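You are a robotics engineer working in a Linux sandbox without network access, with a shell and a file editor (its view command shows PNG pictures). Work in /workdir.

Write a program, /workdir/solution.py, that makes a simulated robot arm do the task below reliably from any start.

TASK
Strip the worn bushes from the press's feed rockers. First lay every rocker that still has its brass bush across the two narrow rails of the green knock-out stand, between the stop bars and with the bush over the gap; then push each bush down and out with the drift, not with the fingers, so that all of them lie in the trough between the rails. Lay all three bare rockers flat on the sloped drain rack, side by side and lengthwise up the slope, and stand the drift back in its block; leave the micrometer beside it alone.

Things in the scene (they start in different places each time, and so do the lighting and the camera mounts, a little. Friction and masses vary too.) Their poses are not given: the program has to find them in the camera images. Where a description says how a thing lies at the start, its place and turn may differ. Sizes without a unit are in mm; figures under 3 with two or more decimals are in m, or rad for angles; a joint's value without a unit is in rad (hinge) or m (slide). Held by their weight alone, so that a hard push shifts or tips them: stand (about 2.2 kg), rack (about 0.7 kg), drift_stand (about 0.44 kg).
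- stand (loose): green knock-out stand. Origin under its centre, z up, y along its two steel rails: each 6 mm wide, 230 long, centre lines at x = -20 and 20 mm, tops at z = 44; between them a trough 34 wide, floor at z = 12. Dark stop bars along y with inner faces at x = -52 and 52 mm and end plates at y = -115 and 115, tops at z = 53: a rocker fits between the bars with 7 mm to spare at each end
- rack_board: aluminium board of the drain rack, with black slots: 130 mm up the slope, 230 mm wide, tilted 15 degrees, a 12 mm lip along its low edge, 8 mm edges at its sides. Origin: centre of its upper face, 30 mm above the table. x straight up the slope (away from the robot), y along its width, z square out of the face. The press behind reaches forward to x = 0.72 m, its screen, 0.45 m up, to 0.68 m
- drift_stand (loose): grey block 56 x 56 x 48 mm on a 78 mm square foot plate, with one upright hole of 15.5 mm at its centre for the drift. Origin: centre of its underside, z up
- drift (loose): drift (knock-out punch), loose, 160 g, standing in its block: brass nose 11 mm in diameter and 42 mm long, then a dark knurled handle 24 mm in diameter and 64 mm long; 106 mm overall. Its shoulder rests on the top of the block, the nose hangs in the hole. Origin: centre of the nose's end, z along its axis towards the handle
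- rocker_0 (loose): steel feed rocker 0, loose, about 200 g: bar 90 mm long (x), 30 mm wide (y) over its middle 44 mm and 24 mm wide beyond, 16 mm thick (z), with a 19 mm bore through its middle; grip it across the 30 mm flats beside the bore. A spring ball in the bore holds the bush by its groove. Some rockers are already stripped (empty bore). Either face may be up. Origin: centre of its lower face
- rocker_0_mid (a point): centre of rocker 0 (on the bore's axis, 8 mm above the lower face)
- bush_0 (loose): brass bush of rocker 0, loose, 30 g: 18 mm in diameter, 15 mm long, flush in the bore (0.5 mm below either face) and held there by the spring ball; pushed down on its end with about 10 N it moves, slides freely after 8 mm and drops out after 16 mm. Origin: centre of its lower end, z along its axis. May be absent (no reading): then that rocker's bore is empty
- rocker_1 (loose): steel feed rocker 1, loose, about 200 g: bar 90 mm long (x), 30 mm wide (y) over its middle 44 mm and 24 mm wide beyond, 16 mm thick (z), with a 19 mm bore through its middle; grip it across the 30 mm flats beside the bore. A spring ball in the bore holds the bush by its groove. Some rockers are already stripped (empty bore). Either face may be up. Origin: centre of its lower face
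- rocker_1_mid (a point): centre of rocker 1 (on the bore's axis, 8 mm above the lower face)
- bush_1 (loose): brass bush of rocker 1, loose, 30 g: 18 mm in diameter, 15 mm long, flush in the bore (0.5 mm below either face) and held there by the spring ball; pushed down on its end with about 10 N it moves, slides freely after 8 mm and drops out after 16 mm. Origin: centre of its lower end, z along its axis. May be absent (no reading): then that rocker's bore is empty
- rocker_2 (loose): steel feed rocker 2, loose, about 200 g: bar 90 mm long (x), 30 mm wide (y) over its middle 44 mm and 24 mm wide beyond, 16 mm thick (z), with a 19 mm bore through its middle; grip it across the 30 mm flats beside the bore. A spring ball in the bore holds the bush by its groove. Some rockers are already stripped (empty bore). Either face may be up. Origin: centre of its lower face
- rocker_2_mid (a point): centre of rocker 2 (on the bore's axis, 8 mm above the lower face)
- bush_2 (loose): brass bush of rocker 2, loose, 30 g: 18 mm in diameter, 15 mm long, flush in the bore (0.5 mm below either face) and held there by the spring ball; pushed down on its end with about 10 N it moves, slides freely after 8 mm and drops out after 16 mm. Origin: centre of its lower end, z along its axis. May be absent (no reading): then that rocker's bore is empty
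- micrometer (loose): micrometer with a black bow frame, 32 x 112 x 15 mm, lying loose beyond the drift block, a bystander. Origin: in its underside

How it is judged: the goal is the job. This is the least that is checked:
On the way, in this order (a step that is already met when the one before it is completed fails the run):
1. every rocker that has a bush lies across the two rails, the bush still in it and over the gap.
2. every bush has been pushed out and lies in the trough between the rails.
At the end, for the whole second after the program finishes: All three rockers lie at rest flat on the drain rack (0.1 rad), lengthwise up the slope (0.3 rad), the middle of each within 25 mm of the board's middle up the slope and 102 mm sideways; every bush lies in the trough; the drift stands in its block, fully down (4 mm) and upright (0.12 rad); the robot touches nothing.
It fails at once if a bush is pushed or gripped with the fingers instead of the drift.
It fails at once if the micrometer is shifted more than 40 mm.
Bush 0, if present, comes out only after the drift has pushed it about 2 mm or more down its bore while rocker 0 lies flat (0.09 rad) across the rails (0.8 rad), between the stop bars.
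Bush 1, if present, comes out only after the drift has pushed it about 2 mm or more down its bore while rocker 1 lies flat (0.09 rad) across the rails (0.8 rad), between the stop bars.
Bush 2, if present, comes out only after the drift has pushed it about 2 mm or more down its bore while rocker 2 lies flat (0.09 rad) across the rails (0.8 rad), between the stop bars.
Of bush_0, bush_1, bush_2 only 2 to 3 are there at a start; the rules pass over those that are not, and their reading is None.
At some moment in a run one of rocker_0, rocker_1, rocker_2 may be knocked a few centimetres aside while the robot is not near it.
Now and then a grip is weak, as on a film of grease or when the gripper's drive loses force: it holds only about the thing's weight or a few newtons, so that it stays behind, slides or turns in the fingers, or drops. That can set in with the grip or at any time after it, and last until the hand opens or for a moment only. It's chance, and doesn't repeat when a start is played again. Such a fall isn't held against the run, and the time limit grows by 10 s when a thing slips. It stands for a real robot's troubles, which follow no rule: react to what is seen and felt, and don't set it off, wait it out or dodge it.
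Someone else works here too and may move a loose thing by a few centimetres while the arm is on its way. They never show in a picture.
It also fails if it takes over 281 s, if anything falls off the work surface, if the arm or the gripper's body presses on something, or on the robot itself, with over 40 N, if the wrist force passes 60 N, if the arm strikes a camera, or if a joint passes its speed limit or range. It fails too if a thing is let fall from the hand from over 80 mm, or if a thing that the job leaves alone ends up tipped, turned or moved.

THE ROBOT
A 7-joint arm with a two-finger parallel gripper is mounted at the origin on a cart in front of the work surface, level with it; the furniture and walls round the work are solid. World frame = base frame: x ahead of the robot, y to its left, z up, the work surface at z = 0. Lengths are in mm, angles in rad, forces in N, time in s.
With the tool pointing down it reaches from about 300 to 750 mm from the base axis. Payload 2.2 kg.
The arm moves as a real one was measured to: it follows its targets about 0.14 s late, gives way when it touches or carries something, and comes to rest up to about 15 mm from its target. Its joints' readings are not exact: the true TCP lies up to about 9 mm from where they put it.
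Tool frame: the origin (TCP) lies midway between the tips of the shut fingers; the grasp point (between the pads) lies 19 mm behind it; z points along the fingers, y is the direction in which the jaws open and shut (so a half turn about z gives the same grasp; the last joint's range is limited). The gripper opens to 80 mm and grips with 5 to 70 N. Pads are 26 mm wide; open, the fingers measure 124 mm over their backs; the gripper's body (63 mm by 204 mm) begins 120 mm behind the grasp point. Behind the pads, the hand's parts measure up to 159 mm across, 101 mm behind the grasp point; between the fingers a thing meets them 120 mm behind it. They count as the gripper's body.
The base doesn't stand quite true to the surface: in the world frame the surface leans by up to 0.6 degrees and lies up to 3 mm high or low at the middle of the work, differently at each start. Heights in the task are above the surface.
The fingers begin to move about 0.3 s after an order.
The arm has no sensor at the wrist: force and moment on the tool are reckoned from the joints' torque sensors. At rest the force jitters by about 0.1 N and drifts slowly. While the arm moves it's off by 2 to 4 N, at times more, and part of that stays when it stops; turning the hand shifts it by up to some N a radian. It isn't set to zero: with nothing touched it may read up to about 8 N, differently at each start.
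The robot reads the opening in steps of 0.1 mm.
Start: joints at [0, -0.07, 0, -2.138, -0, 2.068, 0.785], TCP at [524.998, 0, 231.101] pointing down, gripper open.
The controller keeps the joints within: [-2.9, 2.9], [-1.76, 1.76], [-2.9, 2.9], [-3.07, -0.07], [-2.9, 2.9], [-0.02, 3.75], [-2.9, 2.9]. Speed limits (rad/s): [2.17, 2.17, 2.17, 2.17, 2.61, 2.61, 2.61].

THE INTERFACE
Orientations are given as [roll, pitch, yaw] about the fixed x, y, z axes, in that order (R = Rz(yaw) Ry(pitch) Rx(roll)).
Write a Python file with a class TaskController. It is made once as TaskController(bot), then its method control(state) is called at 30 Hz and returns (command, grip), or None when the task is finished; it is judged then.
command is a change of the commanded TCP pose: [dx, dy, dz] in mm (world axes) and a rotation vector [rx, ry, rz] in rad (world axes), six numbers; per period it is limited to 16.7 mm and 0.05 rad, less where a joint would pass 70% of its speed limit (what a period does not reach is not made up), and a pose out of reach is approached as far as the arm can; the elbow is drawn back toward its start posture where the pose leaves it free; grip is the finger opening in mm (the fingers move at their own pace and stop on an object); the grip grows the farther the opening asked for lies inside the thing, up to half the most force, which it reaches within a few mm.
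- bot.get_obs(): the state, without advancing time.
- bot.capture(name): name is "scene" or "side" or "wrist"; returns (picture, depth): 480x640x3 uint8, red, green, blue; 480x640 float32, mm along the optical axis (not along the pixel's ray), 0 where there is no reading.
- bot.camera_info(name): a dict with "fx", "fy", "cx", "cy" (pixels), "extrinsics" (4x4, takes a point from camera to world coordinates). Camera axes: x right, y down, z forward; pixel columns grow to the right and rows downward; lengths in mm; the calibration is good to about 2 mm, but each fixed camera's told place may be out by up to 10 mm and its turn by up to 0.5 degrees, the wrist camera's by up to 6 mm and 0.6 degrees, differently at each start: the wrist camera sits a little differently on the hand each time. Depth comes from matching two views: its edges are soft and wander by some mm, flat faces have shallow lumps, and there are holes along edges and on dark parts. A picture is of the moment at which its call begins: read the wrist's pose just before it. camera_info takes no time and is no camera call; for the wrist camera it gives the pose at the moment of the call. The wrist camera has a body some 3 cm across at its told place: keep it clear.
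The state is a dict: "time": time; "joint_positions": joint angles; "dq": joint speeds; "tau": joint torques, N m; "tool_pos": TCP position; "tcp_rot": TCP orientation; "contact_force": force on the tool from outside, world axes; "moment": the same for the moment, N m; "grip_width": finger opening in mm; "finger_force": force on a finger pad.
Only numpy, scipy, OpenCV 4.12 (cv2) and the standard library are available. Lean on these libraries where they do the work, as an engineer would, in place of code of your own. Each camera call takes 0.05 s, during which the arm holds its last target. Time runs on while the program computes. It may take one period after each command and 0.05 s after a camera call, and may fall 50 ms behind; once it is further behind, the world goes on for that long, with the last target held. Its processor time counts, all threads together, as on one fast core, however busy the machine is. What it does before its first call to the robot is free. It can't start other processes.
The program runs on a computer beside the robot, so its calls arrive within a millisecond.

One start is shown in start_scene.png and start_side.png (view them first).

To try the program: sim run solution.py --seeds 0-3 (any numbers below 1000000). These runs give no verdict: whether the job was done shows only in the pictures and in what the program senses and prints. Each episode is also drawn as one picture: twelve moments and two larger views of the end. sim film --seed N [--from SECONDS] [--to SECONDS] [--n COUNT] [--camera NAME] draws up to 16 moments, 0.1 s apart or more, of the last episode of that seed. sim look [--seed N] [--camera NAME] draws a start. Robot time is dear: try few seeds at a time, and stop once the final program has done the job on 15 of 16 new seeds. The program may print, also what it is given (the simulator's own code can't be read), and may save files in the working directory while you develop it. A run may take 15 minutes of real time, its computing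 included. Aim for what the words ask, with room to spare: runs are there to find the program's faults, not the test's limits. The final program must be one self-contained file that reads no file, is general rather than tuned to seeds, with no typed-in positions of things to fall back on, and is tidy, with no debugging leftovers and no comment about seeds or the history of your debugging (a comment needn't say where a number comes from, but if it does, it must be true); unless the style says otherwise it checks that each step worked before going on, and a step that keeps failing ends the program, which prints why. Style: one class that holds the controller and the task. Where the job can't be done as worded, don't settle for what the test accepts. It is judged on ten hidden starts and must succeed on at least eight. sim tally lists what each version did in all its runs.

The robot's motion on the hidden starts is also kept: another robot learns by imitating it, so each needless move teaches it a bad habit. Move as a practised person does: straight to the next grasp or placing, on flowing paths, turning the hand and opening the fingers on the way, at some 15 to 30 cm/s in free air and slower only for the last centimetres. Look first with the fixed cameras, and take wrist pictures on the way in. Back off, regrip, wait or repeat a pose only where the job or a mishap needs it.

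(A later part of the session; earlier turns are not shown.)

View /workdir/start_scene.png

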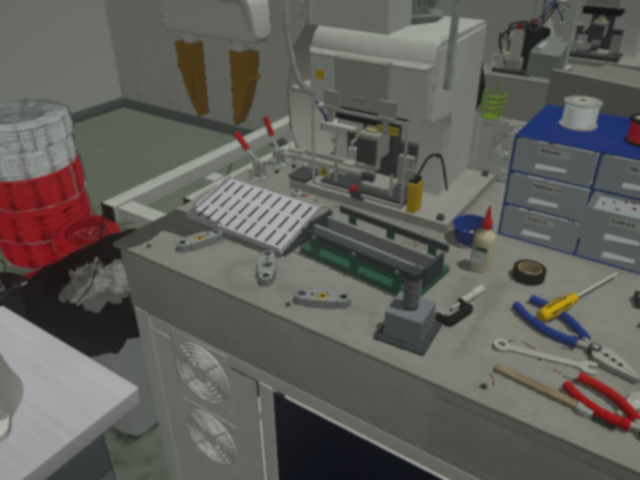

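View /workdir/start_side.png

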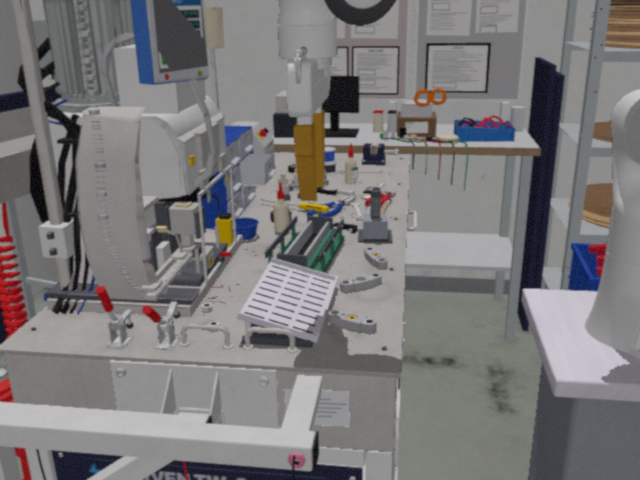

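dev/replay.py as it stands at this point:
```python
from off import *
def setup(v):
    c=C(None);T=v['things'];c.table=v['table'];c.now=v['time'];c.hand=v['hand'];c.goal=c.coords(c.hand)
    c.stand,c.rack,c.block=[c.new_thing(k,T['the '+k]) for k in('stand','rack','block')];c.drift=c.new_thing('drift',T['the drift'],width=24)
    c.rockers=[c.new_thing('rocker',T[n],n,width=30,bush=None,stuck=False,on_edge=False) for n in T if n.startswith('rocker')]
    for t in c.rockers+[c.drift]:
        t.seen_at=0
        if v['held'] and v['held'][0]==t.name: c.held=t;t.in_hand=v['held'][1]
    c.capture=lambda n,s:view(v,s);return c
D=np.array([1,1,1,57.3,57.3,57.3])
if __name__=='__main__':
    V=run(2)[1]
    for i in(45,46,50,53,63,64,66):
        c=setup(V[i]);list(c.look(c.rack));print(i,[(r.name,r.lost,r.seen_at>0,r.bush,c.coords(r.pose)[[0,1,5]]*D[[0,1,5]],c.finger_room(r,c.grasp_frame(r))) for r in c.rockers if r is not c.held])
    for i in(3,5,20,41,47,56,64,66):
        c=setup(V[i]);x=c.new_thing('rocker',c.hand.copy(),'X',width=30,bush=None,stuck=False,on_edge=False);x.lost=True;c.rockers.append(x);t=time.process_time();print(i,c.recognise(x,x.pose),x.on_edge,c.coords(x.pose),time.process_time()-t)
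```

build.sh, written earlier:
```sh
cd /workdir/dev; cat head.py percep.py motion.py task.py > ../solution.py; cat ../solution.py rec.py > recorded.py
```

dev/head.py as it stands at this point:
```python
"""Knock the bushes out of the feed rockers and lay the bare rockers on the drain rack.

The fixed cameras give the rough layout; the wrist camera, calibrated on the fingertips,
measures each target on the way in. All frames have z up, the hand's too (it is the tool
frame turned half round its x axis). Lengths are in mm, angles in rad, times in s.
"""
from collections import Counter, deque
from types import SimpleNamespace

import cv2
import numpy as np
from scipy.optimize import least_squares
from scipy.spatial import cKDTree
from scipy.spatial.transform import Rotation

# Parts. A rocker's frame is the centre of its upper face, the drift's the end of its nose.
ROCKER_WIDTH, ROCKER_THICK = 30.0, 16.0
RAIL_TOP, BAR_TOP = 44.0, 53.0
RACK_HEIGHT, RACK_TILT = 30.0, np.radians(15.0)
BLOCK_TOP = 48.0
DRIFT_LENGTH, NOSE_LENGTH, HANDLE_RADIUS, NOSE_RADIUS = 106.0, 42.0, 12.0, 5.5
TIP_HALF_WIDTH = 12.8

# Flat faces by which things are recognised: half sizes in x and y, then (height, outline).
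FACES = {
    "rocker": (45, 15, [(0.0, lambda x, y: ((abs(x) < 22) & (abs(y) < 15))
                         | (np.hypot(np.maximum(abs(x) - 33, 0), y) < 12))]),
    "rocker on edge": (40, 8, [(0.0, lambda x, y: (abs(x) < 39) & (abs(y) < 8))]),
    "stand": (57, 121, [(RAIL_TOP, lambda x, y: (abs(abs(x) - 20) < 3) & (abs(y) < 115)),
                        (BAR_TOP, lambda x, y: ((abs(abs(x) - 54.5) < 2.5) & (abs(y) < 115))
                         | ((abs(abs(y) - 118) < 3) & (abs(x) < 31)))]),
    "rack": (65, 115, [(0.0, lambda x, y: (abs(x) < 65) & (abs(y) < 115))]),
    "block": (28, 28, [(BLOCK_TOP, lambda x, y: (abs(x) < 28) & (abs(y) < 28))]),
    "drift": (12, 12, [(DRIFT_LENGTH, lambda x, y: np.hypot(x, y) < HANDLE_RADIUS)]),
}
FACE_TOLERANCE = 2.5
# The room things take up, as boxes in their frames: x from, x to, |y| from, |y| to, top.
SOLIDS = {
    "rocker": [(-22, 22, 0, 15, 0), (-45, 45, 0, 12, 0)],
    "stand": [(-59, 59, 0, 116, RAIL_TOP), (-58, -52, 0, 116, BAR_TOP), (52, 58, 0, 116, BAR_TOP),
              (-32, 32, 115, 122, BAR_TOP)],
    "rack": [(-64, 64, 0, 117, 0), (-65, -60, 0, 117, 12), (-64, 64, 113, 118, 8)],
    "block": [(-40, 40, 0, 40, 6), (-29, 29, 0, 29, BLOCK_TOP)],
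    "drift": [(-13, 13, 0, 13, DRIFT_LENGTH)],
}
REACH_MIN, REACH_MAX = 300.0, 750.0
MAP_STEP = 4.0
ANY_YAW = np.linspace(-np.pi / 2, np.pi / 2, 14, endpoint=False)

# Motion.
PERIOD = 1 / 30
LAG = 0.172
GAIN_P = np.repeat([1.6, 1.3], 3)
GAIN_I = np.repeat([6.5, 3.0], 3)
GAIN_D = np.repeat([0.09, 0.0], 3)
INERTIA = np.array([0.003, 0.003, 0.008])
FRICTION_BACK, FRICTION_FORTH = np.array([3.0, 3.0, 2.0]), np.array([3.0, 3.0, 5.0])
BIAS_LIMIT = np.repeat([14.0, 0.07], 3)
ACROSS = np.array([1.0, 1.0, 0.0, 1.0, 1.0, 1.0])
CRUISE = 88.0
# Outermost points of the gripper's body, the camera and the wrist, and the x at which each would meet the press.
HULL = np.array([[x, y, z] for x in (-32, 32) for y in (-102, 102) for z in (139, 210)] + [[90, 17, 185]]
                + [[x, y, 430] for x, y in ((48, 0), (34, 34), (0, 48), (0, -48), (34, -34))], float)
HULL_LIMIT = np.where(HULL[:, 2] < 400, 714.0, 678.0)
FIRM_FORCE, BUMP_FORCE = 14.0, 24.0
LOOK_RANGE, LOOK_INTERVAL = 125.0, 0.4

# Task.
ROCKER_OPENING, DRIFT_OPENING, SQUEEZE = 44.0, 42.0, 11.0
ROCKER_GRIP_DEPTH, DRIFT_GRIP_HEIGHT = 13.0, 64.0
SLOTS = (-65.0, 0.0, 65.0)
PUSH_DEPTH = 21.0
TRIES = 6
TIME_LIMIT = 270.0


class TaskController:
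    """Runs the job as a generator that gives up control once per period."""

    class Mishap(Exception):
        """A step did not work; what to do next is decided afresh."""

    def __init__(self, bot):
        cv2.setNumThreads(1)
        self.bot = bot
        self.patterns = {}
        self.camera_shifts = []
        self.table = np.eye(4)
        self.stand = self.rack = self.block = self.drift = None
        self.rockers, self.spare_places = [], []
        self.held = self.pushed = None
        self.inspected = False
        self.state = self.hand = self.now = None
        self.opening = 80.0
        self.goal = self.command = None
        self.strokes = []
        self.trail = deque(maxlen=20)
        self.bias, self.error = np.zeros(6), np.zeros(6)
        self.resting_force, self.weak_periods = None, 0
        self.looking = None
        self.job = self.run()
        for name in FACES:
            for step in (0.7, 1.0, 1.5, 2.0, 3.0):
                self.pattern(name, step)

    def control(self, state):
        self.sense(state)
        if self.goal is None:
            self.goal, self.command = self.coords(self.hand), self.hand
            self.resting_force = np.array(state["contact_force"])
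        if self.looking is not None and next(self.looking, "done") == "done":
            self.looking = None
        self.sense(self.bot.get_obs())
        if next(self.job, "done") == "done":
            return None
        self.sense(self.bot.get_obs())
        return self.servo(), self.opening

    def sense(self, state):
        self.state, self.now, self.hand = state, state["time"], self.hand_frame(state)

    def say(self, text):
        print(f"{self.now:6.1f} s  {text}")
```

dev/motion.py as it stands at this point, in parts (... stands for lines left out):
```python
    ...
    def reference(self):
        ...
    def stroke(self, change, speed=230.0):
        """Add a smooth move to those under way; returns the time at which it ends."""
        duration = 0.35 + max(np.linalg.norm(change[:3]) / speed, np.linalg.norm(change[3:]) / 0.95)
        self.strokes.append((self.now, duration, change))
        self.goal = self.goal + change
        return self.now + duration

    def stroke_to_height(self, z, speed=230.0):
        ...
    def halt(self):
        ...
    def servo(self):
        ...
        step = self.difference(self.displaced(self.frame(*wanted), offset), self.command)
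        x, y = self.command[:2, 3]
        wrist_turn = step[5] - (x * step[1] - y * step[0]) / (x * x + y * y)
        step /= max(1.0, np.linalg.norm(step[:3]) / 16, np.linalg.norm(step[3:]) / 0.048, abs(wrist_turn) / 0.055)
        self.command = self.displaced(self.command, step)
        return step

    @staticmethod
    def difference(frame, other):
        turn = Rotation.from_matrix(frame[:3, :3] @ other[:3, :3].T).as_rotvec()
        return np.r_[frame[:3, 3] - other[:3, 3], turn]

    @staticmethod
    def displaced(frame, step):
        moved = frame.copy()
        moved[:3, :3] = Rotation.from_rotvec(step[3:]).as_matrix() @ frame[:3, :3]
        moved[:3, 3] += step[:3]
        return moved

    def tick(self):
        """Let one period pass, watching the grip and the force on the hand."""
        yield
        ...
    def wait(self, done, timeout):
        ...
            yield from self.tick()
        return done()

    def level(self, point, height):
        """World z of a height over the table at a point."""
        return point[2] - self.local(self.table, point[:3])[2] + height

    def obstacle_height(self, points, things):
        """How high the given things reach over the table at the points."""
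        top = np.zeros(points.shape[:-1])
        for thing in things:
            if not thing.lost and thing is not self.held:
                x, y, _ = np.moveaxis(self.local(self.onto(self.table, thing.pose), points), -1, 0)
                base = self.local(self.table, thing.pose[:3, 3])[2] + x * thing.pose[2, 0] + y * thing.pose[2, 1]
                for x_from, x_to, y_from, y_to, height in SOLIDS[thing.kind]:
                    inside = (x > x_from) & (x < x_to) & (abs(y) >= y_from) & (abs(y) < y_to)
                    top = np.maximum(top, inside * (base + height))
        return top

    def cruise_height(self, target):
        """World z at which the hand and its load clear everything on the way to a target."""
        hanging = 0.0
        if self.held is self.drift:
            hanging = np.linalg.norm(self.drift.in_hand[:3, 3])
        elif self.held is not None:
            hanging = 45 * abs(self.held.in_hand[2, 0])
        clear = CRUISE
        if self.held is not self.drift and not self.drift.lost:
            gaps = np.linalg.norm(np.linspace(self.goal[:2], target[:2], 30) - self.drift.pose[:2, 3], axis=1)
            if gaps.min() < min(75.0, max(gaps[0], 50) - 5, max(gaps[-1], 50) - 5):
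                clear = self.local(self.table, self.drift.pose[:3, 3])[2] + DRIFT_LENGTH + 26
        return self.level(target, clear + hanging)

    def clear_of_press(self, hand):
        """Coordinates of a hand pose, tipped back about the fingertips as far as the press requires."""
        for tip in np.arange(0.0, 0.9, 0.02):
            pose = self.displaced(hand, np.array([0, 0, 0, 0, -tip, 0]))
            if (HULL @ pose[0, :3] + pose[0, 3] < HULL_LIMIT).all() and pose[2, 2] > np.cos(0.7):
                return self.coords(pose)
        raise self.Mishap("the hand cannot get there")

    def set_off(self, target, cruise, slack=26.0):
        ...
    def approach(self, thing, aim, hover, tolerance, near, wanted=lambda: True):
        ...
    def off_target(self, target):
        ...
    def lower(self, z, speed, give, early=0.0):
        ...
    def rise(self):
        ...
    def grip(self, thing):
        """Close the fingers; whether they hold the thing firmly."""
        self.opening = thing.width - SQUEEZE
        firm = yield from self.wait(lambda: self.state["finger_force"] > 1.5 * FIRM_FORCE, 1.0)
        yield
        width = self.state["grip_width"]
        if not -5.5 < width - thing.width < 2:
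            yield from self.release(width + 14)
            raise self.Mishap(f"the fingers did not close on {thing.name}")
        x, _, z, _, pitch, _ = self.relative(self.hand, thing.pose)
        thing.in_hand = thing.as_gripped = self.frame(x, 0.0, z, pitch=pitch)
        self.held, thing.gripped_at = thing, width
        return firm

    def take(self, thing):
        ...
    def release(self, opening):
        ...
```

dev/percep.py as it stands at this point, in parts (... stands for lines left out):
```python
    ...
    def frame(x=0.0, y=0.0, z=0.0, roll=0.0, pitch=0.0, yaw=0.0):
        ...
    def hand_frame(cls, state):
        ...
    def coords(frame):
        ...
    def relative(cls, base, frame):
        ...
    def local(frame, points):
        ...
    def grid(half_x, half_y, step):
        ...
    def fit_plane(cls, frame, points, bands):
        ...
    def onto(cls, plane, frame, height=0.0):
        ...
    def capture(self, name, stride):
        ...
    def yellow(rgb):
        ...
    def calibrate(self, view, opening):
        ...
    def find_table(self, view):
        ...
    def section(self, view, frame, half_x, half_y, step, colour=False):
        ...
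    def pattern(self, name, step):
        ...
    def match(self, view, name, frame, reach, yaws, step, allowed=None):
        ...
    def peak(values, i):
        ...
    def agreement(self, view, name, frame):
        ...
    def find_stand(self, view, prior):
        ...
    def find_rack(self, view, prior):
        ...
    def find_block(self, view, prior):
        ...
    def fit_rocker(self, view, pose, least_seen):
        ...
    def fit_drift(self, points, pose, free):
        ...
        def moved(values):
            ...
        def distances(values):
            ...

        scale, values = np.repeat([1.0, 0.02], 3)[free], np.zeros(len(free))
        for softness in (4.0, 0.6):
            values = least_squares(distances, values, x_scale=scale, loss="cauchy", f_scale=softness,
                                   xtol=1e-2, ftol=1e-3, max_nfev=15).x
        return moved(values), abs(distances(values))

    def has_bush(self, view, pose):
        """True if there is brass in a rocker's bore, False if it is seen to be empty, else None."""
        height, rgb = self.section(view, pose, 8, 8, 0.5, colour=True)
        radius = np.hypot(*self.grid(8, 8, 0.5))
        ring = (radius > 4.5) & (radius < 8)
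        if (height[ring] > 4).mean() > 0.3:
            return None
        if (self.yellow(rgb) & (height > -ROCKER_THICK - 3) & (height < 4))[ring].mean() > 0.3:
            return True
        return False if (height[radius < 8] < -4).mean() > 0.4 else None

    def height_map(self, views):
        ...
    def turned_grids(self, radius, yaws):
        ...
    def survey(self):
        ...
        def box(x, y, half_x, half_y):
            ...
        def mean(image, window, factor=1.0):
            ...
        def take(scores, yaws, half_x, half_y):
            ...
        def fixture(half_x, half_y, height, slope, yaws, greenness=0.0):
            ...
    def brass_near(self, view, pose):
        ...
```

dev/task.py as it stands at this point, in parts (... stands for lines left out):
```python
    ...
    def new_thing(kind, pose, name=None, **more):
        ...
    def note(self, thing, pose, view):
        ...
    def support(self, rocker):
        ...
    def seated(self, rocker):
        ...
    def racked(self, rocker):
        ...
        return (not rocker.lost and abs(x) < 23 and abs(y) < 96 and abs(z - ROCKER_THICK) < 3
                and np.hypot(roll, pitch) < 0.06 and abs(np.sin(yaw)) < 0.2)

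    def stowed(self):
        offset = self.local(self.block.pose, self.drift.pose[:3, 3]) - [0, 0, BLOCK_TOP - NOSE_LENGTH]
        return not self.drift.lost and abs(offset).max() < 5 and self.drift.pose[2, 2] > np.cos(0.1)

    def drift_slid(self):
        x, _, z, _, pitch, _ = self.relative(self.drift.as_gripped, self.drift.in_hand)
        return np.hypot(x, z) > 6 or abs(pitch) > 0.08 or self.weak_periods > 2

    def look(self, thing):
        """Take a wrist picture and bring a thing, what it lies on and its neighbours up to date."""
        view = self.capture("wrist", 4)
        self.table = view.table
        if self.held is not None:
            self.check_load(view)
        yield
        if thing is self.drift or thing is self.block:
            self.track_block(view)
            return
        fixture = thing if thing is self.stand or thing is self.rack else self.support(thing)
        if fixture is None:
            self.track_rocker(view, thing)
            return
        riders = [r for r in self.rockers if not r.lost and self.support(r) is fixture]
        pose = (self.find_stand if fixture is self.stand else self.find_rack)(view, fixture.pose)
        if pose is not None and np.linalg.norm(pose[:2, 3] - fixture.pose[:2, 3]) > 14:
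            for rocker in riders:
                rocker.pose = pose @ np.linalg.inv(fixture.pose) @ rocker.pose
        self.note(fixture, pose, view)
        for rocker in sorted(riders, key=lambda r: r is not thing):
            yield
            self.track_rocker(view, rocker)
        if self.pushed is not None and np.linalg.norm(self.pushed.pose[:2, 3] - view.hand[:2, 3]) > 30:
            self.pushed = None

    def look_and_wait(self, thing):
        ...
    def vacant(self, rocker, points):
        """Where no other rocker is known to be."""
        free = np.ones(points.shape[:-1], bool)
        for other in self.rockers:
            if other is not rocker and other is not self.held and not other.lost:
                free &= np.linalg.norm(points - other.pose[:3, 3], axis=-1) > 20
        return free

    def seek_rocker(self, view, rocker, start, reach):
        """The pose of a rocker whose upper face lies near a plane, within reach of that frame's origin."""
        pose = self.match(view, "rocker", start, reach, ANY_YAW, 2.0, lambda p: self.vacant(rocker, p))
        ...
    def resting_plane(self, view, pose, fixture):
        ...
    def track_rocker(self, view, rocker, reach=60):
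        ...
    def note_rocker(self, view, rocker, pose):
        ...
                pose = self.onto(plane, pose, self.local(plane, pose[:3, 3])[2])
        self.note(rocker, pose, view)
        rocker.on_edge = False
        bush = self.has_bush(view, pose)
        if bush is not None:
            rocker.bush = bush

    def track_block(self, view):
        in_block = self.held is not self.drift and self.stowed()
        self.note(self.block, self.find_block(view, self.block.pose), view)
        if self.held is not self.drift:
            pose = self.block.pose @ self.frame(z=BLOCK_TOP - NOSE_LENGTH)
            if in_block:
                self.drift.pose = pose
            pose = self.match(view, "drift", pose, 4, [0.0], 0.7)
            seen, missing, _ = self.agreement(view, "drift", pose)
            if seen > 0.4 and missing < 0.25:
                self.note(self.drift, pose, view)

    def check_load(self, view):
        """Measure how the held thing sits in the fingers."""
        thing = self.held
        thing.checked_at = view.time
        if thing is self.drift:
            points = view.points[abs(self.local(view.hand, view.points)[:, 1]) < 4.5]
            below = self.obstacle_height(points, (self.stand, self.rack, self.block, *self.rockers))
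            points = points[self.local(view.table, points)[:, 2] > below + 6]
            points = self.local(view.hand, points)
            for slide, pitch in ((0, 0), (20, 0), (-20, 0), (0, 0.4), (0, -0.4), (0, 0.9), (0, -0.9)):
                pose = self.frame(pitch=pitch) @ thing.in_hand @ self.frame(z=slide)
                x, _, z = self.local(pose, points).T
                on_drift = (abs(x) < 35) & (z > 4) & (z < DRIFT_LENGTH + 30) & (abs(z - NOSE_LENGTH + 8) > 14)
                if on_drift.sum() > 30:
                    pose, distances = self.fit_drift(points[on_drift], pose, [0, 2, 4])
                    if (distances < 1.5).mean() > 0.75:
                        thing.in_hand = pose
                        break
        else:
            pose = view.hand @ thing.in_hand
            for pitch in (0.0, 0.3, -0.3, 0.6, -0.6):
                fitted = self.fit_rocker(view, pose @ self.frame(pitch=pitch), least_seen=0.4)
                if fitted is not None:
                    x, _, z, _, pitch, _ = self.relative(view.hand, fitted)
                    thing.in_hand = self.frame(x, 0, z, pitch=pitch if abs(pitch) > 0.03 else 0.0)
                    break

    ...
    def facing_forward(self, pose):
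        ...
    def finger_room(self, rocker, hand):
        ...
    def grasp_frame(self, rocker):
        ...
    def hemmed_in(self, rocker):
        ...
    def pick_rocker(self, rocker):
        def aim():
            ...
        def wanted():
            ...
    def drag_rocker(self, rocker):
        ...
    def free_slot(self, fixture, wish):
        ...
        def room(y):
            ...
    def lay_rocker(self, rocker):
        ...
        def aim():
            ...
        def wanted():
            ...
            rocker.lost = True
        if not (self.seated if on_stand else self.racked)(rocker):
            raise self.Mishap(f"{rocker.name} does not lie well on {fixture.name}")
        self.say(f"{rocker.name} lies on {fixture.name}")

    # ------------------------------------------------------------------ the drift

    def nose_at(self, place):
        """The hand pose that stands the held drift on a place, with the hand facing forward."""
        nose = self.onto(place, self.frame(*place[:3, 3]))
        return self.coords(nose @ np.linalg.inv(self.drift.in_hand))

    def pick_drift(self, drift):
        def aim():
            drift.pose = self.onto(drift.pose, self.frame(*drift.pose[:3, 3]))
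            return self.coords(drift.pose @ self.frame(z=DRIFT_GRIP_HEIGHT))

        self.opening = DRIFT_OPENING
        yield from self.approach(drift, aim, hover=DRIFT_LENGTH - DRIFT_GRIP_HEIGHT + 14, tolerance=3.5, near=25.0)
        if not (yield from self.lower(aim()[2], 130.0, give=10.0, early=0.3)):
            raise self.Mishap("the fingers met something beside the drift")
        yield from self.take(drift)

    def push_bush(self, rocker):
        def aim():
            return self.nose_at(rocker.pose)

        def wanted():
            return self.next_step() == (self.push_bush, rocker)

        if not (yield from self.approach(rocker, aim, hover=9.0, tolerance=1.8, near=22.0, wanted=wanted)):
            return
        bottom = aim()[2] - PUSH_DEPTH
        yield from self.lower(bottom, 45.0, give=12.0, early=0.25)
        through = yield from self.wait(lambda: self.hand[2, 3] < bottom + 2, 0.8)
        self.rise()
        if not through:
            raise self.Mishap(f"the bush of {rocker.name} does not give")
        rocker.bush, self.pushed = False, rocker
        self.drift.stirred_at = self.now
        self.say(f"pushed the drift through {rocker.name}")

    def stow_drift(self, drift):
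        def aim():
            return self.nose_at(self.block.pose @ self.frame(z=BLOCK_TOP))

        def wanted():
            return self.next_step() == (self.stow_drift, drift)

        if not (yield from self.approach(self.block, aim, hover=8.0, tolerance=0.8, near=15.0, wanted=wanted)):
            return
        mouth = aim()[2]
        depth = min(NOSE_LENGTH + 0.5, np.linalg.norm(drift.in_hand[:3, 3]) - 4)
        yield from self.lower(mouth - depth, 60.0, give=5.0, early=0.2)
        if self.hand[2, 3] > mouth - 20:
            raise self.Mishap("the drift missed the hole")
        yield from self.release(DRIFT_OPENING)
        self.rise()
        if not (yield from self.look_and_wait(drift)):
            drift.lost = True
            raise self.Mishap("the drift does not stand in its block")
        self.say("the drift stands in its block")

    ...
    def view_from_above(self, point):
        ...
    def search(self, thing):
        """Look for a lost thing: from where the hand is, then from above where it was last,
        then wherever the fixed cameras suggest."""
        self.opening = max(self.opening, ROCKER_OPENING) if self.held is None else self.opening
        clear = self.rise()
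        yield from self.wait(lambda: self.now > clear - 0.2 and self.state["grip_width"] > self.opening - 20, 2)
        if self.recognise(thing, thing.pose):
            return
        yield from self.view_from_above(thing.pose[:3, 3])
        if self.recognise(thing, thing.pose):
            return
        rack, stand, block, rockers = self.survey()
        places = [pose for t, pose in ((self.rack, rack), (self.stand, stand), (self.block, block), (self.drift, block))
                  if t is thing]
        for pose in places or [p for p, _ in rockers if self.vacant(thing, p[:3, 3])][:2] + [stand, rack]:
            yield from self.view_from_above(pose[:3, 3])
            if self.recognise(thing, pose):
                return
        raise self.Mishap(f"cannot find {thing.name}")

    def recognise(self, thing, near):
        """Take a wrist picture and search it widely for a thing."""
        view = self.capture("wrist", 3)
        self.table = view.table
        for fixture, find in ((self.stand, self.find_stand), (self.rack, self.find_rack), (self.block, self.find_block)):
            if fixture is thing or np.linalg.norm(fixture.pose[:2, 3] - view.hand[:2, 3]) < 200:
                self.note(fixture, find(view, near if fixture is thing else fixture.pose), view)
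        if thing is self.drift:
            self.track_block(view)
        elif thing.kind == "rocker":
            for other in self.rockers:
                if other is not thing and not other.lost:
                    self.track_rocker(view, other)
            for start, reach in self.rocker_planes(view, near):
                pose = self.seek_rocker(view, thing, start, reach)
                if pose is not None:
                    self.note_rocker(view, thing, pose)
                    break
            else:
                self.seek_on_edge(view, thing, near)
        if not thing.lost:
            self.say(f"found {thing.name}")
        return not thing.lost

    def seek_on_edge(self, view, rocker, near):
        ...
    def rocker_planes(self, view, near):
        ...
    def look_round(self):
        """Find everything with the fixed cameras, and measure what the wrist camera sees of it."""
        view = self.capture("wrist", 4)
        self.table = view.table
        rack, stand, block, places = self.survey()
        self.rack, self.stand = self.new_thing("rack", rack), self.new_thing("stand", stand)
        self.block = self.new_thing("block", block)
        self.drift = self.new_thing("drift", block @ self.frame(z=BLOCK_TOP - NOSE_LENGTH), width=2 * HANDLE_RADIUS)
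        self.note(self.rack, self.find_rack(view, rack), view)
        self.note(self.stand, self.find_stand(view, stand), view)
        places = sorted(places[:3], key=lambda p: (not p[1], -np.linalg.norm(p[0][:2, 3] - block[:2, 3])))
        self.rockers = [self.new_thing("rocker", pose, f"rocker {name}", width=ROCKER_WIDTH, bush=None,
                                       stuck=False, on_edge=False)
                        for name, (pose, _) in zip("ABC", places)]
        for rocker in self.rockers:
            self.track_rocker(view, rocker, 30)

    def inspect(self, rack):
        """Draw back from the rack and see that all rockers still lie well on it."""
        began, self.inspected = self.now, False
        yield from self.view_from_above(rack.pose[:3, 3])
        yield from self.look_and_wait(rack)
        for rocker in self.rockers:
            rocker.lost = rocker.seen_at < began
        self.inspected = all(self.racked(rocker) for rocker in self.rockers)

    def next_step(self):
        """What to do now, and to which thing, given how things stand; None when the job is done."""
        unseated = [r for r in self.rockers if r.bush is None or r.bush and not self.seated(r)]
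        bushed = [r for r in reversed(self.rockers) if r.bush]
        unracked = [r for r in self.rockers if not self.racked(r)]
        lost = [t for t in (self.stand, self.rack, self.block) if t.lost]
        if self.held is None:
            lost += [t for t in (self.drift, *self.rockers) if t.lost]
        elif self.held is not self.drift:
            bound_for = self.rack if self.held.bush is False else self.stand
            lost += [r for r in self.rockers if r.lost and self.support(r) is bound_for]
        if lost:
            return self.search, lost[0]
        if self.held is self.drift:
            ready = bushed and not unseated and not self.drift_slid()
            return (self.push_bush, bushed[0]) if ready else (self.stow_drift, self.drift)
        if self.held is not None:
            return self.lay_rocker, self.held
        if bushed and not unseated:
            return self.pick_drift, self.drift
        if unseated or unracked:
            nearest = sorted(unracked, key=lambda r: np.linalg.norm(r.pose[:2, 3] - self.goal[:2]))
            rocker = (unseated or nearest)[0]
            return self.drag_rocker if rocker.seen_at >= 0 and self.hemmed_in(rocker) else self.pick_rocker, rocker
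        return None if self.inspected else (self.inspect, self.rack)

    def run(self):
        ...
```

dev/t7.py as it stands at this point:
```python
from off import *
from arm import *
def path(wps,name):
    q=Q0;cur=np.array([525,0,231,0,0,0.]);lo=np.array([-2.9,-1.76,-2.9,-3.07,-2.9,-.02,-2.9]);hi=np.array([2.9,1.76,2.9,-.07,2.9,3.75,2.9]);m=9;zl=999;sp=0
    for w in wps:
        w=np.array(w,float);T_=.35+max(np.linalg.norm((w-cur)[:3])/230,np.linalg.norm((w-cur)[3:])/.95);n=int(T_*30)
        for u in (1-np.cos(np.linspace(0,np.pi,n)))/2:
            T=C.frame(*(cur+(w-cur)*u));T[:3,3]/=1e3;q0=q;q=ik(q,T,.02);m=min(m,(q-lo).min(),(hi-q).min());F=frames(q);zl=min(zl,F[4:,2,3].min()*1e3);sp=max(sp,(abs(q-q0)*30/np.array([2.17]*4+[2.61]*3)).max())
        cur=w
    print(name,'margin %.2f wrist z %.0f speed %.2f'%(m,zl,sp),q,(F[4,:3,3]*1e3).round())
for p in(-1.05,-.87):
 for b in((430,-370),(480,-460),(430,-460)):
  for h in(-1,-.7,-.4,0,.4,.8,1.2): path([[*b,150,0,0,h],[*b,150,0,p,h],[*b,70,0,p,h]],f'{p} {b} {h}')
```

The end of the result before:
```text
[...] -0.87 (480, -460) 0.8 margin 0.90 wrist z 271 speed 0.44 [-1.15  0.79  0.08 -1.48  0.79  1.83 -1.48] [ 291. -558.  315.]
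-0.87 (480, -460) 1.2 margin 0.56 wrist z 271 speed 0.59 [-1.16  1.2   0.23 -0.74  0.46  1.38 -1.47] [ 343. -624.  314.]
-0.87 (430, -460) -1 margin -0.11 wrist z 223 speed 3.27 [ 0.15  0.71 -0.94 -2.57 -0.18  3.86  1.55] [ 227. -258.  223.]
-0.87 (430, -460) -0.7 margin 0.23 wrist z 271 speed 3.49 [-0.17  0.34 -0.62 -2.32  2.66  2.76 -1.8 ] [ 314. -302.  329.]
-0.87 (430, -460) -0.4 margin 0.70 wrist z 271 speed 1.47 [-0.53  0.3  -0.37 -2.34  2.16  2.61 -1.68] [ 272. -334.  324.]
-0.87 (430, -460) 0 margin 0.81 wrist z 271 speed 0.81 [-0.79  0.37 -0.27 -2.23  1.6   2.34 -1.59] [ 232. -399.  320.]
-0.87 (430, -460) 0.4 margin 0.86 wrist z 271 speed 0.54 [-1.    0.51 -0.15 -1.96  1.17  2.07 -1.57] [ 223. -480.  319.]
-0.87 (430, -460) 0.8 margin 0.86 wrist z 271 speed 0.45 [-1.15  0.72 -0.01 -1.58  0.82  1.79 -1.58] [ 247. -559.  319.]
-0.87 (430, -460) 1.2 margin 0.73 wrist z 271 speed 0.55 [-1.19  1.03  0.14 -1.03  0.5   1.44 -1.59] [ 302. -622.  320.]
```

```bash
cd /workdir/dev; cat > ed.py <<'E'
def sub(s,a,b):
    assert s.count(a)>=1,a
    return s.replace(a,b)
def cut(s,a,b,new):
    i=s.index(a);j=s.index(b,i) if b else len(s);return s[:i]+new+s[j:]
E
python3 - <<'E'
from ed import *
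s=open('head.py').read()
s=sub(s,"from scipy.spatial import cKDTree","from scipy.sparse.csgraph import connected_components\nfrom scipy.spatial import cKDTree")
s=sub(s,"PUSH_DEPTH = 21.0\n","PUSH_DEPTH = 21.0\nMOST_SLANT = np.radians(60.0)\n")
open('head.py','w').write(s)
s=open('percep.py').read()
s=sub(s,'''    @staticmethod
    def local(''','''    @staticmethod
    def slant(frame):
        """The angle by which a frame's z axis leans towards x."""
        return np.arctan2(frame[0, 2], frame[2, 2])

    @staticmethod
    def local(''')
s=sub(s,'''    def has_bush(''','''    def seen_through(self, view, points):
        """Which points the camera sees past, so that nothing can be there."""
        u, v, z = view.lens @ self.local(view.camera, points).T
        u, v = np.round(u / z).astype(int).clip(0, 639), np.round(v / z).astype(int).clip(0, 479)
        return view.depth[v, u] > z + 4

    def find_loose_drift(self, view, near, reach):
        """The drift in any attitude, among the points that the known things do not account for."""
        heights = self.local(view.table, view.points)[:, 2]
        keep = ((np.linalg.norm(view.points[:, :2] - near[:2], axis=1) < reach) & (heights > 7) & (heights < 190)
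                & (self.local(view.hand, view.points)[:, 2] < -5))
        things = (self.stand, self.rack, self.block, *self.rockers)
        keep[keep] = heights[keep] > self.obstacle_height(view.points[keep], things, margin=3.0) + 5
        if not keep.any():
            return None
        points, colours = view.points[keep], view.colours[keep]
        brass, grey = self.yellow(colours[None])[0], np.ptp(colours, axis=1) < 0.25 * colours.max(axis=1) + 5
        tree = cKDTree(points)
        _, labels = connected_components(tree.sparse_distance_matrix(tree, 4.5), directed=False)
        best, best_score = None, 0.55
        for label in np.flatnonzero(np.bincount(labels) > 90):
            lump = np.flatnonzero(labels == label)
            lump = lump[::1 + len(lump) // 300]
            centre, top = points[lump].mean(axis=0), np.percentile(points[lump, 2], 90)
            axis = np.linalg.svd(points[lump] - centre, full_matrices=False)[2][0]
            starts = [self.frame(*np.median(points[lump][points[lump, 2] > top - 3, :2], axis=0), top - DRIFT_LENGTH)]
            starts += [self.frame(*(centre - [0, 0, 7]), pitch=np.arccos(a[2]), yaw=np.arctan2(a[1], a[0]))
                       @ self.frame(z=-DRIFT_GRIP_HEIGHT) for a in (axis, -axis)]
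            for start in starts:
                pose, distances = self.fit_drift(points[lump], start, [0, 1, 2, 3, 4])
                on_nose = self.local(pose, points[lump])[:, 2] < NOSE_LENGTH - 1
                fits = (distances < 1.5) & np.where(on_nose, brass[lump], grey[lump])
                core = pose[:3, 3] + np.outer(np.linspace(4, DRIFT_LENGTH - 4, 20), pose[:3, 2])
                score = fits.mean() - 2 * self.seen_through(view, core).mean()
                if score > best_score:
                    best, best_score = pose, score
        return best

    def has_bush(''')
open('percep.py','w').write(s)
s=open('motion.py').read()
s=sub(s,"np.linalg.norm(change[3:]) / 0.95)","np.linalg.norm(change[3:] * [1.9, 1.9, 1.05]))")
s=sub(s,"def obstacle_height(self, points, things):","def obstacle_height(self, points, things, margin=0.0):")
s=sub(s,"inside = (x > x_from) & (x < x_to) & (abs(y) >= y_from) & (abs(y) < y_to)","inside = ((x > x_from - margin) & (x < x_to + margin)\n                              & (abs(y) >= y_from - margin) & (abs(y) < y_to + margin))")
s=sub(s,'''        x, _, z, _, pitch, _ = self.relative(self.hand, thing.pose)
        thing.in_hand = thing.as_gripped = self.frame(x, 0.0, z, pitch=pitch)
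''','''        held = np.linalg.inv(self.hand) @ thing.pose
        thing.in_hand = thing.as_gripped = self.frame(held[0, 3], 0.0, held[2, 3], pitch=self.slant(held))
''')
s=sub(s,'''        if self.held is not self.drift and not self.drift.lost:
            gaps = np.linalg.norm(np.linspace(self.goal[:2], target[:2], 30) - self.drift.pose[:2, 3], axis=1)
            if gaps.min() < min(75.0, max(gaps[0], 50) - 5, max(gaps[-1], 50) - 5):
                clear = self.local(self.table, self.drift.pose[:3, 3])[2] + DRIFT_LENGTH + 26
''','''        if self.held is not self.drift:
            end = (self.drift.pose @ self.frame(z=DRIFT_LENGTH))[:3, 3]
            gaps = np.linalg.norm(np.linspace(self.goal[:2], target[:2], 30) - end[:2], axis=1)
            if gaps.min() < min(75.0, max(gaps[0], 50) - 5, max(gaps[-1], 50) - 5):
                clear = max(clear, self.local(self.table, end)[2] + 26)
''')
s=sub(s,"if (HULL @ pose[0, :3] + pose[0, 3] < HULL_LIMIT).all() and pose[2, 2] > np.cos(0.7):","if self.press_spared(pose) and pose[2, 2] > np.cos(0.7):")
s=sub(s,"    def clear_of_press(",'''    @staticmethod
    def press_spared(hand):
        return (HULL @ hand[0, :3] + hand[0, 3] < HULL_LIMIT).all()

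    def clear_of_press(''')
open('motion.py','w').write(s)

s=open('task.py').read()
s=cut(s,"    def drift_slid","    def look(",'''    def fit_to_push(self):
        """Whether the drift is held firmly, along the fingers and as it was gripped."""
        drift = self.drift
        slid = np.linalg.norm(drift.in_hand[:3, 3] - drift.as_gripped[:3, 3])
        return slid < 6 and abs(self.slant(drift.in_hand)) < 0.1 and self.weak_periods < 3

''')
s=sub(s,"not self.drift_slid()","self.fit_to_push()")
s=sub(s,'''        view = self.capture("wrist", 4)
        self.table = view.table
        if self.held''','''        view = self.capture("wrist", 3 if thing is self.drift else 4)
        self.table = view.table
        if self.held''')
s=cut(s,"    def track_block","    def check_load",'''    def track_block(self, view):
        """Find the block and, unless it is in the hand, the drift: in the block or wherever it lies."""
        in_block = self.held is not self.drift and self.stowed()
        self.note(self.block, self.find_block(view, self.block.pose), view)
        if self.held is self.drift:
            return
        pose = self.block.pose @ self.frame(z=BLOCK_TOP - NOSE_LENGTH)
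        if in_block:
            self.drift.pose = pose
        pose = self.match(view, "drift", pose, 4, [0.0], 0.7)
        seen, missing, _ = self.agreement(view, "drift", pose)
        if seen > 0.4 and missing < 0.25:
            self.note(self.drift, pose, view)
        elif not in_block:
            self.note(self.drift, self.find_loose_drift(view, self.drift.pose[:3, 3], 300 if self.drift.lost else 140), view)

''')
s=sub(s,'''            points = self.local(view.hand, points)
            for slide, pitch in ((0, 0), (20, 0), (-20, 0), (0, 0.4), (0, -0.4), (0, 0.9), (0, -0.9)):
                pose = self.frame(pitch=pitch) @ thing.in_hand @ self.frame(z=slide)
                x, _, z = self.local(pose, points).T
                on_drift = (abs(x) < 35) & (z > 4) & (z < DRIFT_LENGTH + 30) & (abs(z - NOSE_LENGTH + 8) > 14)
''','''            points = self.local(view.hand, points)
            for slide, pitch in ((0, 0), (20, 0), (-20, 0), (0, 0.4), (0, -0.4), (0, 0.9), (0, -0.9)):
                pose = self.frame(pitch=pitch) @ thing.in_hand @ self.frame(z=slide)
                x, _, z = self.local(pose, points).T
                on_drift = (abs(x) < 35) & (z > 4) & (z < DRIFT_LENGTH + 30) & (abs(z - NOSE_LENGTH + 8) > 14)
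''')
s=cut(s,"    def nose_at","    def push_bush",'''    def nose_at(self, place):
        """The hand pose that stands the held drift on a place. If the drift lies slanted in the
        fingers, the hand leans sideways, where the arm and the press leave room."""
        slant, bearing = self.slant(self.drift.in_hand), np.arctan2(place[1, 3], place[0, 3])
        yaw = 0.0 if abs(slant) < 0.35 else bearing - np.sign(bearing) * (1.25 if slant > 0 else 2.3)
        nose = self.onto(place, self.frame(*place[:3, 3], yaw=yaw))
        return self.coords(nose @ np.linalg.inv(self.drift.in_hand))

    def drift_grasp(self):
        """The hand pose for the drift's handle: along it if it stands, or else leaning over its end
        so that it can be stood up, or, where there is no room for that, straight from above."""
        pose = self.drift.pose
        middle, axis = pose[:3, 3] + DRIFT_GRIP_HEIGHT * pose[:3, 2], pose[:3, 2]
        tilt, heading = np.arccos(axis[2]), np.arctan2(axis[1], axis[0])
        if tilt < 0.25:
            return self.clear_of_press(self.onto(pose, self.frame(*middle), DRIFT_GRIP_HEIGHT))
        tips = middle - [0, 0, 4]
        leaning = self.frame(*tips, pitch=np.clip(tilt - MOST_SLANT, 0, 0.55), yaw=heading)
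        if abs(heading) < 2.0 and self.press_spared(leaning @ self.frame(z=15)):
            return self.coords(leaning)
        return self.clear_of_press(self.facing_forward(self.frame(*(middle - [0, 0, 8]), yaw=heading)))

    def pick_drift(self, drift):
        top = max(drift.pose[2, 3], drift.pose[2, 3] + DRIFT_LENGTH * drift.pose[2, 2]) + 12 * (1 - drift.pose[2, 2])
        self.opening = DRIFT_OPENING
        yield from self.approach(drift, self.drift_grasp, top + 14 - self.drift_grasp()[2], tolerance=3.5, near=25.0)
        if not (yield from self.lower(self.drift_grasp()[2], 120.0, give=10.0, early=0.3)):
            raise self.Mishap("the fingers met something beside the drift")
        yield from self.take(drift)

    def relay_drift(self, drift):
        """Lay a drift that is held too much askew on a free part of the table, crosswise, to grip it anew."""
        things = (self.stand, self.rack, self.block, *self.rockers)
        around = np.moveaxis([*self.grid(30, 70, 10.0), np.zeros((7, 15))], 0, -1)
        place = min(self.first_places, key=lambda p: 10 * self.obstacle_height(p + around, things).mean()
                    + 0.01 * np.linalg.norm(p[:2] - self.goal[:2]) - 0.03 * p[0])
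        middle = (drift.in_hand @ self.frame(z=DRIFT_GRIP_HEIGHT))[:3, 3]
        slant = self.slant(drift.in_hand)
        hand = self.frame(pitch=np.clip(np.sign(slant) * np.pi / 2 - slant, -0.6, 0.6), yaw=np.copysign(np.pi / 2, self.goal[5]))
        hand[:3, 3] = [*place[:2], self.level(place, HANDLE_RADIUS)] - hand[:3, :3] @ middle
        target = self.coords(hand)
        arrival = yield from self.set_off(target, self.cruise_height(target))
        yield from self.wait(lambda: self.now > arrival - 0.2, 6)
        clear = self.stroke_to_height(target[2] + 20, 180.0)
        yield from self.wait(lambda: self.now > clear - 0.2, 3)
        yield from self.lower(target[2], 60.0, give=5.0)
        yield from self.release(DRIFT_OPENING)
        drift.lost = True

''')
s=cut(s,"        mouth = aim()[2]\n","        yield from self.release(DRIFT_OPENING)\n        self.rise()",'''        mouth = aim()[2]
        lowest_corner = TIP_HALF_WIDTH * abs(np.sin(self.slant(drift.in_hand)))
        depth = min(NOSE_LENGTH + 0.5, np.linalg.norm(drift.in_hand[:3, 3]) - lowest_corner - 3)
        yield from self.lower(mouth - depth, 60.0, give=4.5, early=0.2)
        if self.hand[2, 3] > mouth - 12:
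            yield from self.feel_for_hole()
            yield from self.lower(mouth - depth, 60.0, give=6.0, early=0.2)
            if self.hand[2, 3] > mouth - 20:
                raise self.Mishap("the drift sticks in the hole")
''')
s=sub(s,"    def stow_drift(",'''    def feel_for_hole(self):
        """Slide the nose in a widening spiral, pressing lightly, until it drops in."""
        self.say("feeling for the hole")
        centre, top = self.goal.copy(), self.hand[2, 3]
        self.bias[2] = max(self.bias[2], 0.0)
        for turn in np.arange(0.0, 4 * np.pi, 0.9):
            radius = 2.0 + 0.3 * turn
            offset = np.array([radius * np.cos(turn), radius * np.sin(turn), top - centre[2] - 3.0, 0, 0, 0])
            done = self.stroke(centre + offset - self.goal)
            self.bias[2] = max(self.bias[2], -2.0)
            if (yield from self.wait(lambda: self.hand[2, 3] < top - 2.2, done - self.now - 0.1)):
                self.halt()
                self.stroke(np.r_[self.hand[:2, 3] - self.goal[:2], 0, 0, 0, 0])
                return
        raise self.Mishap("the drift missed the hole")

    def stow_drift(''')
s=sub(s,'''            ready = bushed and not unseated and self.fit_to_push()
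            return (self.push_bush, bushed[0]) if ready else (self.stow_drift, self.drift)
''','''            if bushed and not unseated and self.fit_to_push():
                return self.push_bush, bushed[0]
            can_stand = -0.7 < self.slant(self.drift.in_hand) < MOST_SLANT + 0.15
            return self.stow_drift if can_stand else self.relay_drift, self.drift
''')
s=sub(s,"        if bushed and not unseated:\n            return self.pick_drift","        if bushed and not unseated or not self.stowed():\n            return self.pick_drift")
s=sub(s,"        for rocker in self.rockers:\n            self.track_rocker(view, rocker, 30)\n","        for rocker in self.rockers:\n            self.track_rocker(view, rocker, 30)\n        self.first_places = [rocker.pose[:3, 3] for rocker in self.rockers]\n")
s=sub(s,'''        places = [pose for t, pose in ((self.rack, rack), (self.stand, stand), (self.block, block), (self.drift, block))
                  if t is thing]
        for pose in places or [p for p, _ in rockers if self.vacant(thing, p[:3, 3])][:2] + [stand, rack]:
''','''        lumps = [pose for pose, _ in rockers if self.vacant(thing, pose[:3, 3])][:2]
        places = {"rack": [rack], "stand": [stand], "block": [block], "drift": lumps + [block, stand, rack],
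                  "rocker": lumps + [stand, rack]}
        for pose in places[thing.kind]:
''')
s=sub(s,'''        if thing is self.drift:
            self.track_block(view)
        elif thing.kind == "rocker":
            for other in self.rockers:
                if other is not thing and not other.lost:
                    self.track_rocker(view, other)
''','''        for other in self.rockers:
            if other is not self.held and not other.lost:
                self.track_rocker(view, other)
        if thing is self.drift:
            thing.pose = self.displaced(thing.pose, np.r_[near[:2, 3] - thing.pose[:2, 3], 0, 0, 0, 0])
            self.track_block(view)
        elif thing.kind == "rocker":
''')
open('task.py','w').write(s)
s=open('head.py').read();s=sub(s,"self.rockers, self.spare_places","self.rockers, self.first_places");open('head.py','w').write(s)
E
sh build.sh; sed -i '/^for p in/,$d' t7.py; sed -i 's|np.linalg.norm((w-cur)\[3:\])/.95|np.linalg.norm((w-cur)[3:]*[1.9,1.9,1.05])|' t7.py; cat >> t7.py <<'E'
for b in((430,-370),(475,-460)):
  az=np.arctan2(b[1],b[0])
  for p in((450,-200),(590,-300),(590,0)):
    for h in(-2,-1.57,1.57,2): path([[*p,100,0,.52,h],[*p,150,0,.52,h],[*b,150,0,-1.05,az+1.25],[*b,70,0,-1.05,az+1.25],[*b,140,0,-1.05,az+1.25],[*b,140,0,0,0]],f'{b} {p} {h}')
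  path([[*b,150,0,.7,az+2.3],[*b,70,0,.7,az+2.3]],'neg')
E
python3 t7.py; cat > t8.py <<'E'
from replay import *
V=run(2)[1]
for i in(3,20,22,23,24,25,37,56,66):
    v=V[i];c=setup(v);c.held=None;w=view(v,3);t=time.process_time();p=c.find_loose_drift(w,v['hand'][:3,3],300);print(i,v['hand'][:3,3],None if p is None else c.coords(p),time.process_time()-t)
E
OPENBLAS_NUM_THREADS=1 python3 t8.py
```

```text
(430, -370) (450, -200) -2 margin 0.36 wrist z 225 speed 1.18 [ 1.21 -0.52 -1.82 -2.07 -0.6   2.12  0.49] [ 346. -344.  452.]
(430, -370) (450, -200) -1.57 margin 0.41 wrist z 225 speed 1.15 [ 1.22 -0.51 -1.83 -2.07 -0.59  2.13  0.48] [ 346. -344.  452.]
(430, -370) (450, -200) 1.57 margin 0.57 wrist z 225 speed 0.60 [-0.43  0.16 -0.29 -2.1   0.06  2.26  0.03] [ 366. -310.  452.]
(430, -370) (450, -200) 2 margin 0.41 wrist z 225 speed 0.60 [-0.43  0.16 -0.29 -2.1   0.06  2.26  0.03] [ 366. -310.  452.]
(430, -370) (590, -300) -2 margin 0.59 wrist z 225 speed 1.49 [-0.42  0.16 -0.29 -2.1   0.06  2.26  0.03] [ 366. -310.  452.]
(430, -370) (590, -300) -1.57 margin 0.63 wrist z 225 speed 1.22 [-0.43  0.16 -0.29 -2.1   0.06  2.26  0.03] [ 366. -310.  452.]
(430, -370) (590, -300) 1.57 margin 0.74 wrist z 225 speed 0.60 [-0.45  0.16 -0.27 -2.1   0.06  2.26  0.04] [ 366. -310.  452.]
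(430, -370) (590, -300) 2 margin 0.74 wrist z 225 speed 0.60 [-0.45  0.16 -0.27 -2.1   0.06  2.26  0.04] [ 366. -310.  452.]
(430, -370) (590, 0) -2 margin 0.33 wrist z 224 speed 1.59 [ 1.21 -0.53 -1.82 -2.07 -0.61  2.12  0.49] [ 346. -344.  452.]
(430, -370) (590, 0) -1.57 margin 0.39 wrist z 225 speed 1.43 [ 1.22 -0.52 -1.83 -2.07 -0.6   2.13  0.48] [ 346. -344.  452.]
(430, -370) (590, 0) 1.57 margin 0.74 wrist z 225 speed 0.60 [-0.43  0.16 -0.29 -2.1   0.06  2.26  0.03] [ 366. -310.  452.]
(430, -370) (590, 0) 2 margin 0.74 wrist z 225 speed 0.60 [-0.43  0.16 -0.28 -2.1   0.06  2.26  0.03] [ 366. -310.  452.]
neg margin 0.64 wrist z 309 speed 0.37 [-0.26  0.2  -0.28 -2.4  -1.33  2.59 -0.15] [ 356. -210.  342.]
(475, -460) (450, -200) -2 margin 0.58 wrist z 225 speed 1.51 [-0.51  0.44 -0.29 -1.71  0.15  2.13 -0.07] [ 417. -393.  452.]
(475, -460) (450, -200) -1.57 margin 0.61 wrist z 225 speed 1.24 [-0.51  0.44 -0.29 -1.71  0.14  2.13 -0.07] [ 417. -393.  452.]
(475, -460) (450, -200) 1.57 margin 0.57 wrist z 225 speed 0.49 [-0.53  0.44 -0.28 -1.71  0.14  2.13 -0.07] [ 417. -394.  452.]
(475, -460) (450, -200) 2 margin 0.41 wrist z 225 speed 0.49 [-0.53  0.44 -0.28 -1.71  0.14  2.13 -0.07] [ 417. -394.  452.]
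(475, -460) (590, -300) -2 margin 0.78 wrist z 225 speed 1.28 [-0.53  0.44 -0.28 -1.71  0.14  2.13 -0.07] [ 417. -394.  452.]
(475, -460) (590, -300) -1.57 margin 0.83 wrist z 225 speed 1.09 [-0.53  0.44 -0.28 -1.71  0.14  2.13 -0.07] [ 417. -394.  452.]
(475, -460) (590, -300) 1.57 margin 0.93 wrist z 225 speed 0.49 [-0.54  0.43 -0.26 -1.71  0.13  2.13 -0.06] [ 417. -394.  452.]
(475, -460) (590, -300) 2 margin 0.92 wrist z 225 speed 0.49 [-0.54  0.43 -0.26 -1.71  0.13  2.13 -0.06] [ 417. -394.  452.]
(475, -460) (590, 0) -2 margin 0.55 wrist z 225 speed 2.02 [-0.51  0.44 -0.3  -1.71  0.15  2.13 -0.07] [ 418. -393.  452.]
(475, -460) (590, 0) -1.57 margin 0.59 wrist z 225 speed 1.60 [-0.51  0.44 -0.29 -1.71  0.15  2.13 -0.07] [ 417. -393.  452.]
(475, -460) (590, 0) 1.57 margin 0.93 wrist z 225 speed 0.49 [-0.53  0.44 -0.28 -1.71  0.14  2.13 -0.07] [ 417. -394.  452.]
(475, -460) (590, 0) 2 margin 0.88 wrist z 225 speed 0.49 [-0.53  0.44 -0.28 -1.71  0.14  2.13 -0.07] [ 417. -394.  452.]
neg margin 0.93 wrist z 309 speed 0.40 [-0.31  0.42 -0.33 -2.11 -1.12  2.64 -0.36] [ 402. -284.  332.]
3 [525.17   0.   230.78] None 0.016584107999999986
20 [ 488.75 -271.03   90.8 ] None 0.016505536999999793
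22 [ 554.83 -317.2    91.77] [ 663.58 -434.26  -32.66    0.02    0.     -1.48] 0.2548637140000001
23 [ 590.08 -339.89   51.12] [ 639.03 -436.87    7.68   -3.14    1.56    0.16] 0.18903920299999988
24 [ 529.28 -392.57  143.15] None 0.42893998
25 [ 451.36 -446.    142.81] [ 434.21 -459.67   10.76   -0.01   -0.     -0.  ] 0.6224901279999999
37 [ 499.24 -406.85  145.37] None 0.621019838
56 [597.27 -36.23  35.12] [725.71 -13.4  -93.72  -0.07  -0.01   0.  ] 0.3593775190000006
66 [539.11 -42.15 176.32] None 0.35241785499999967
```

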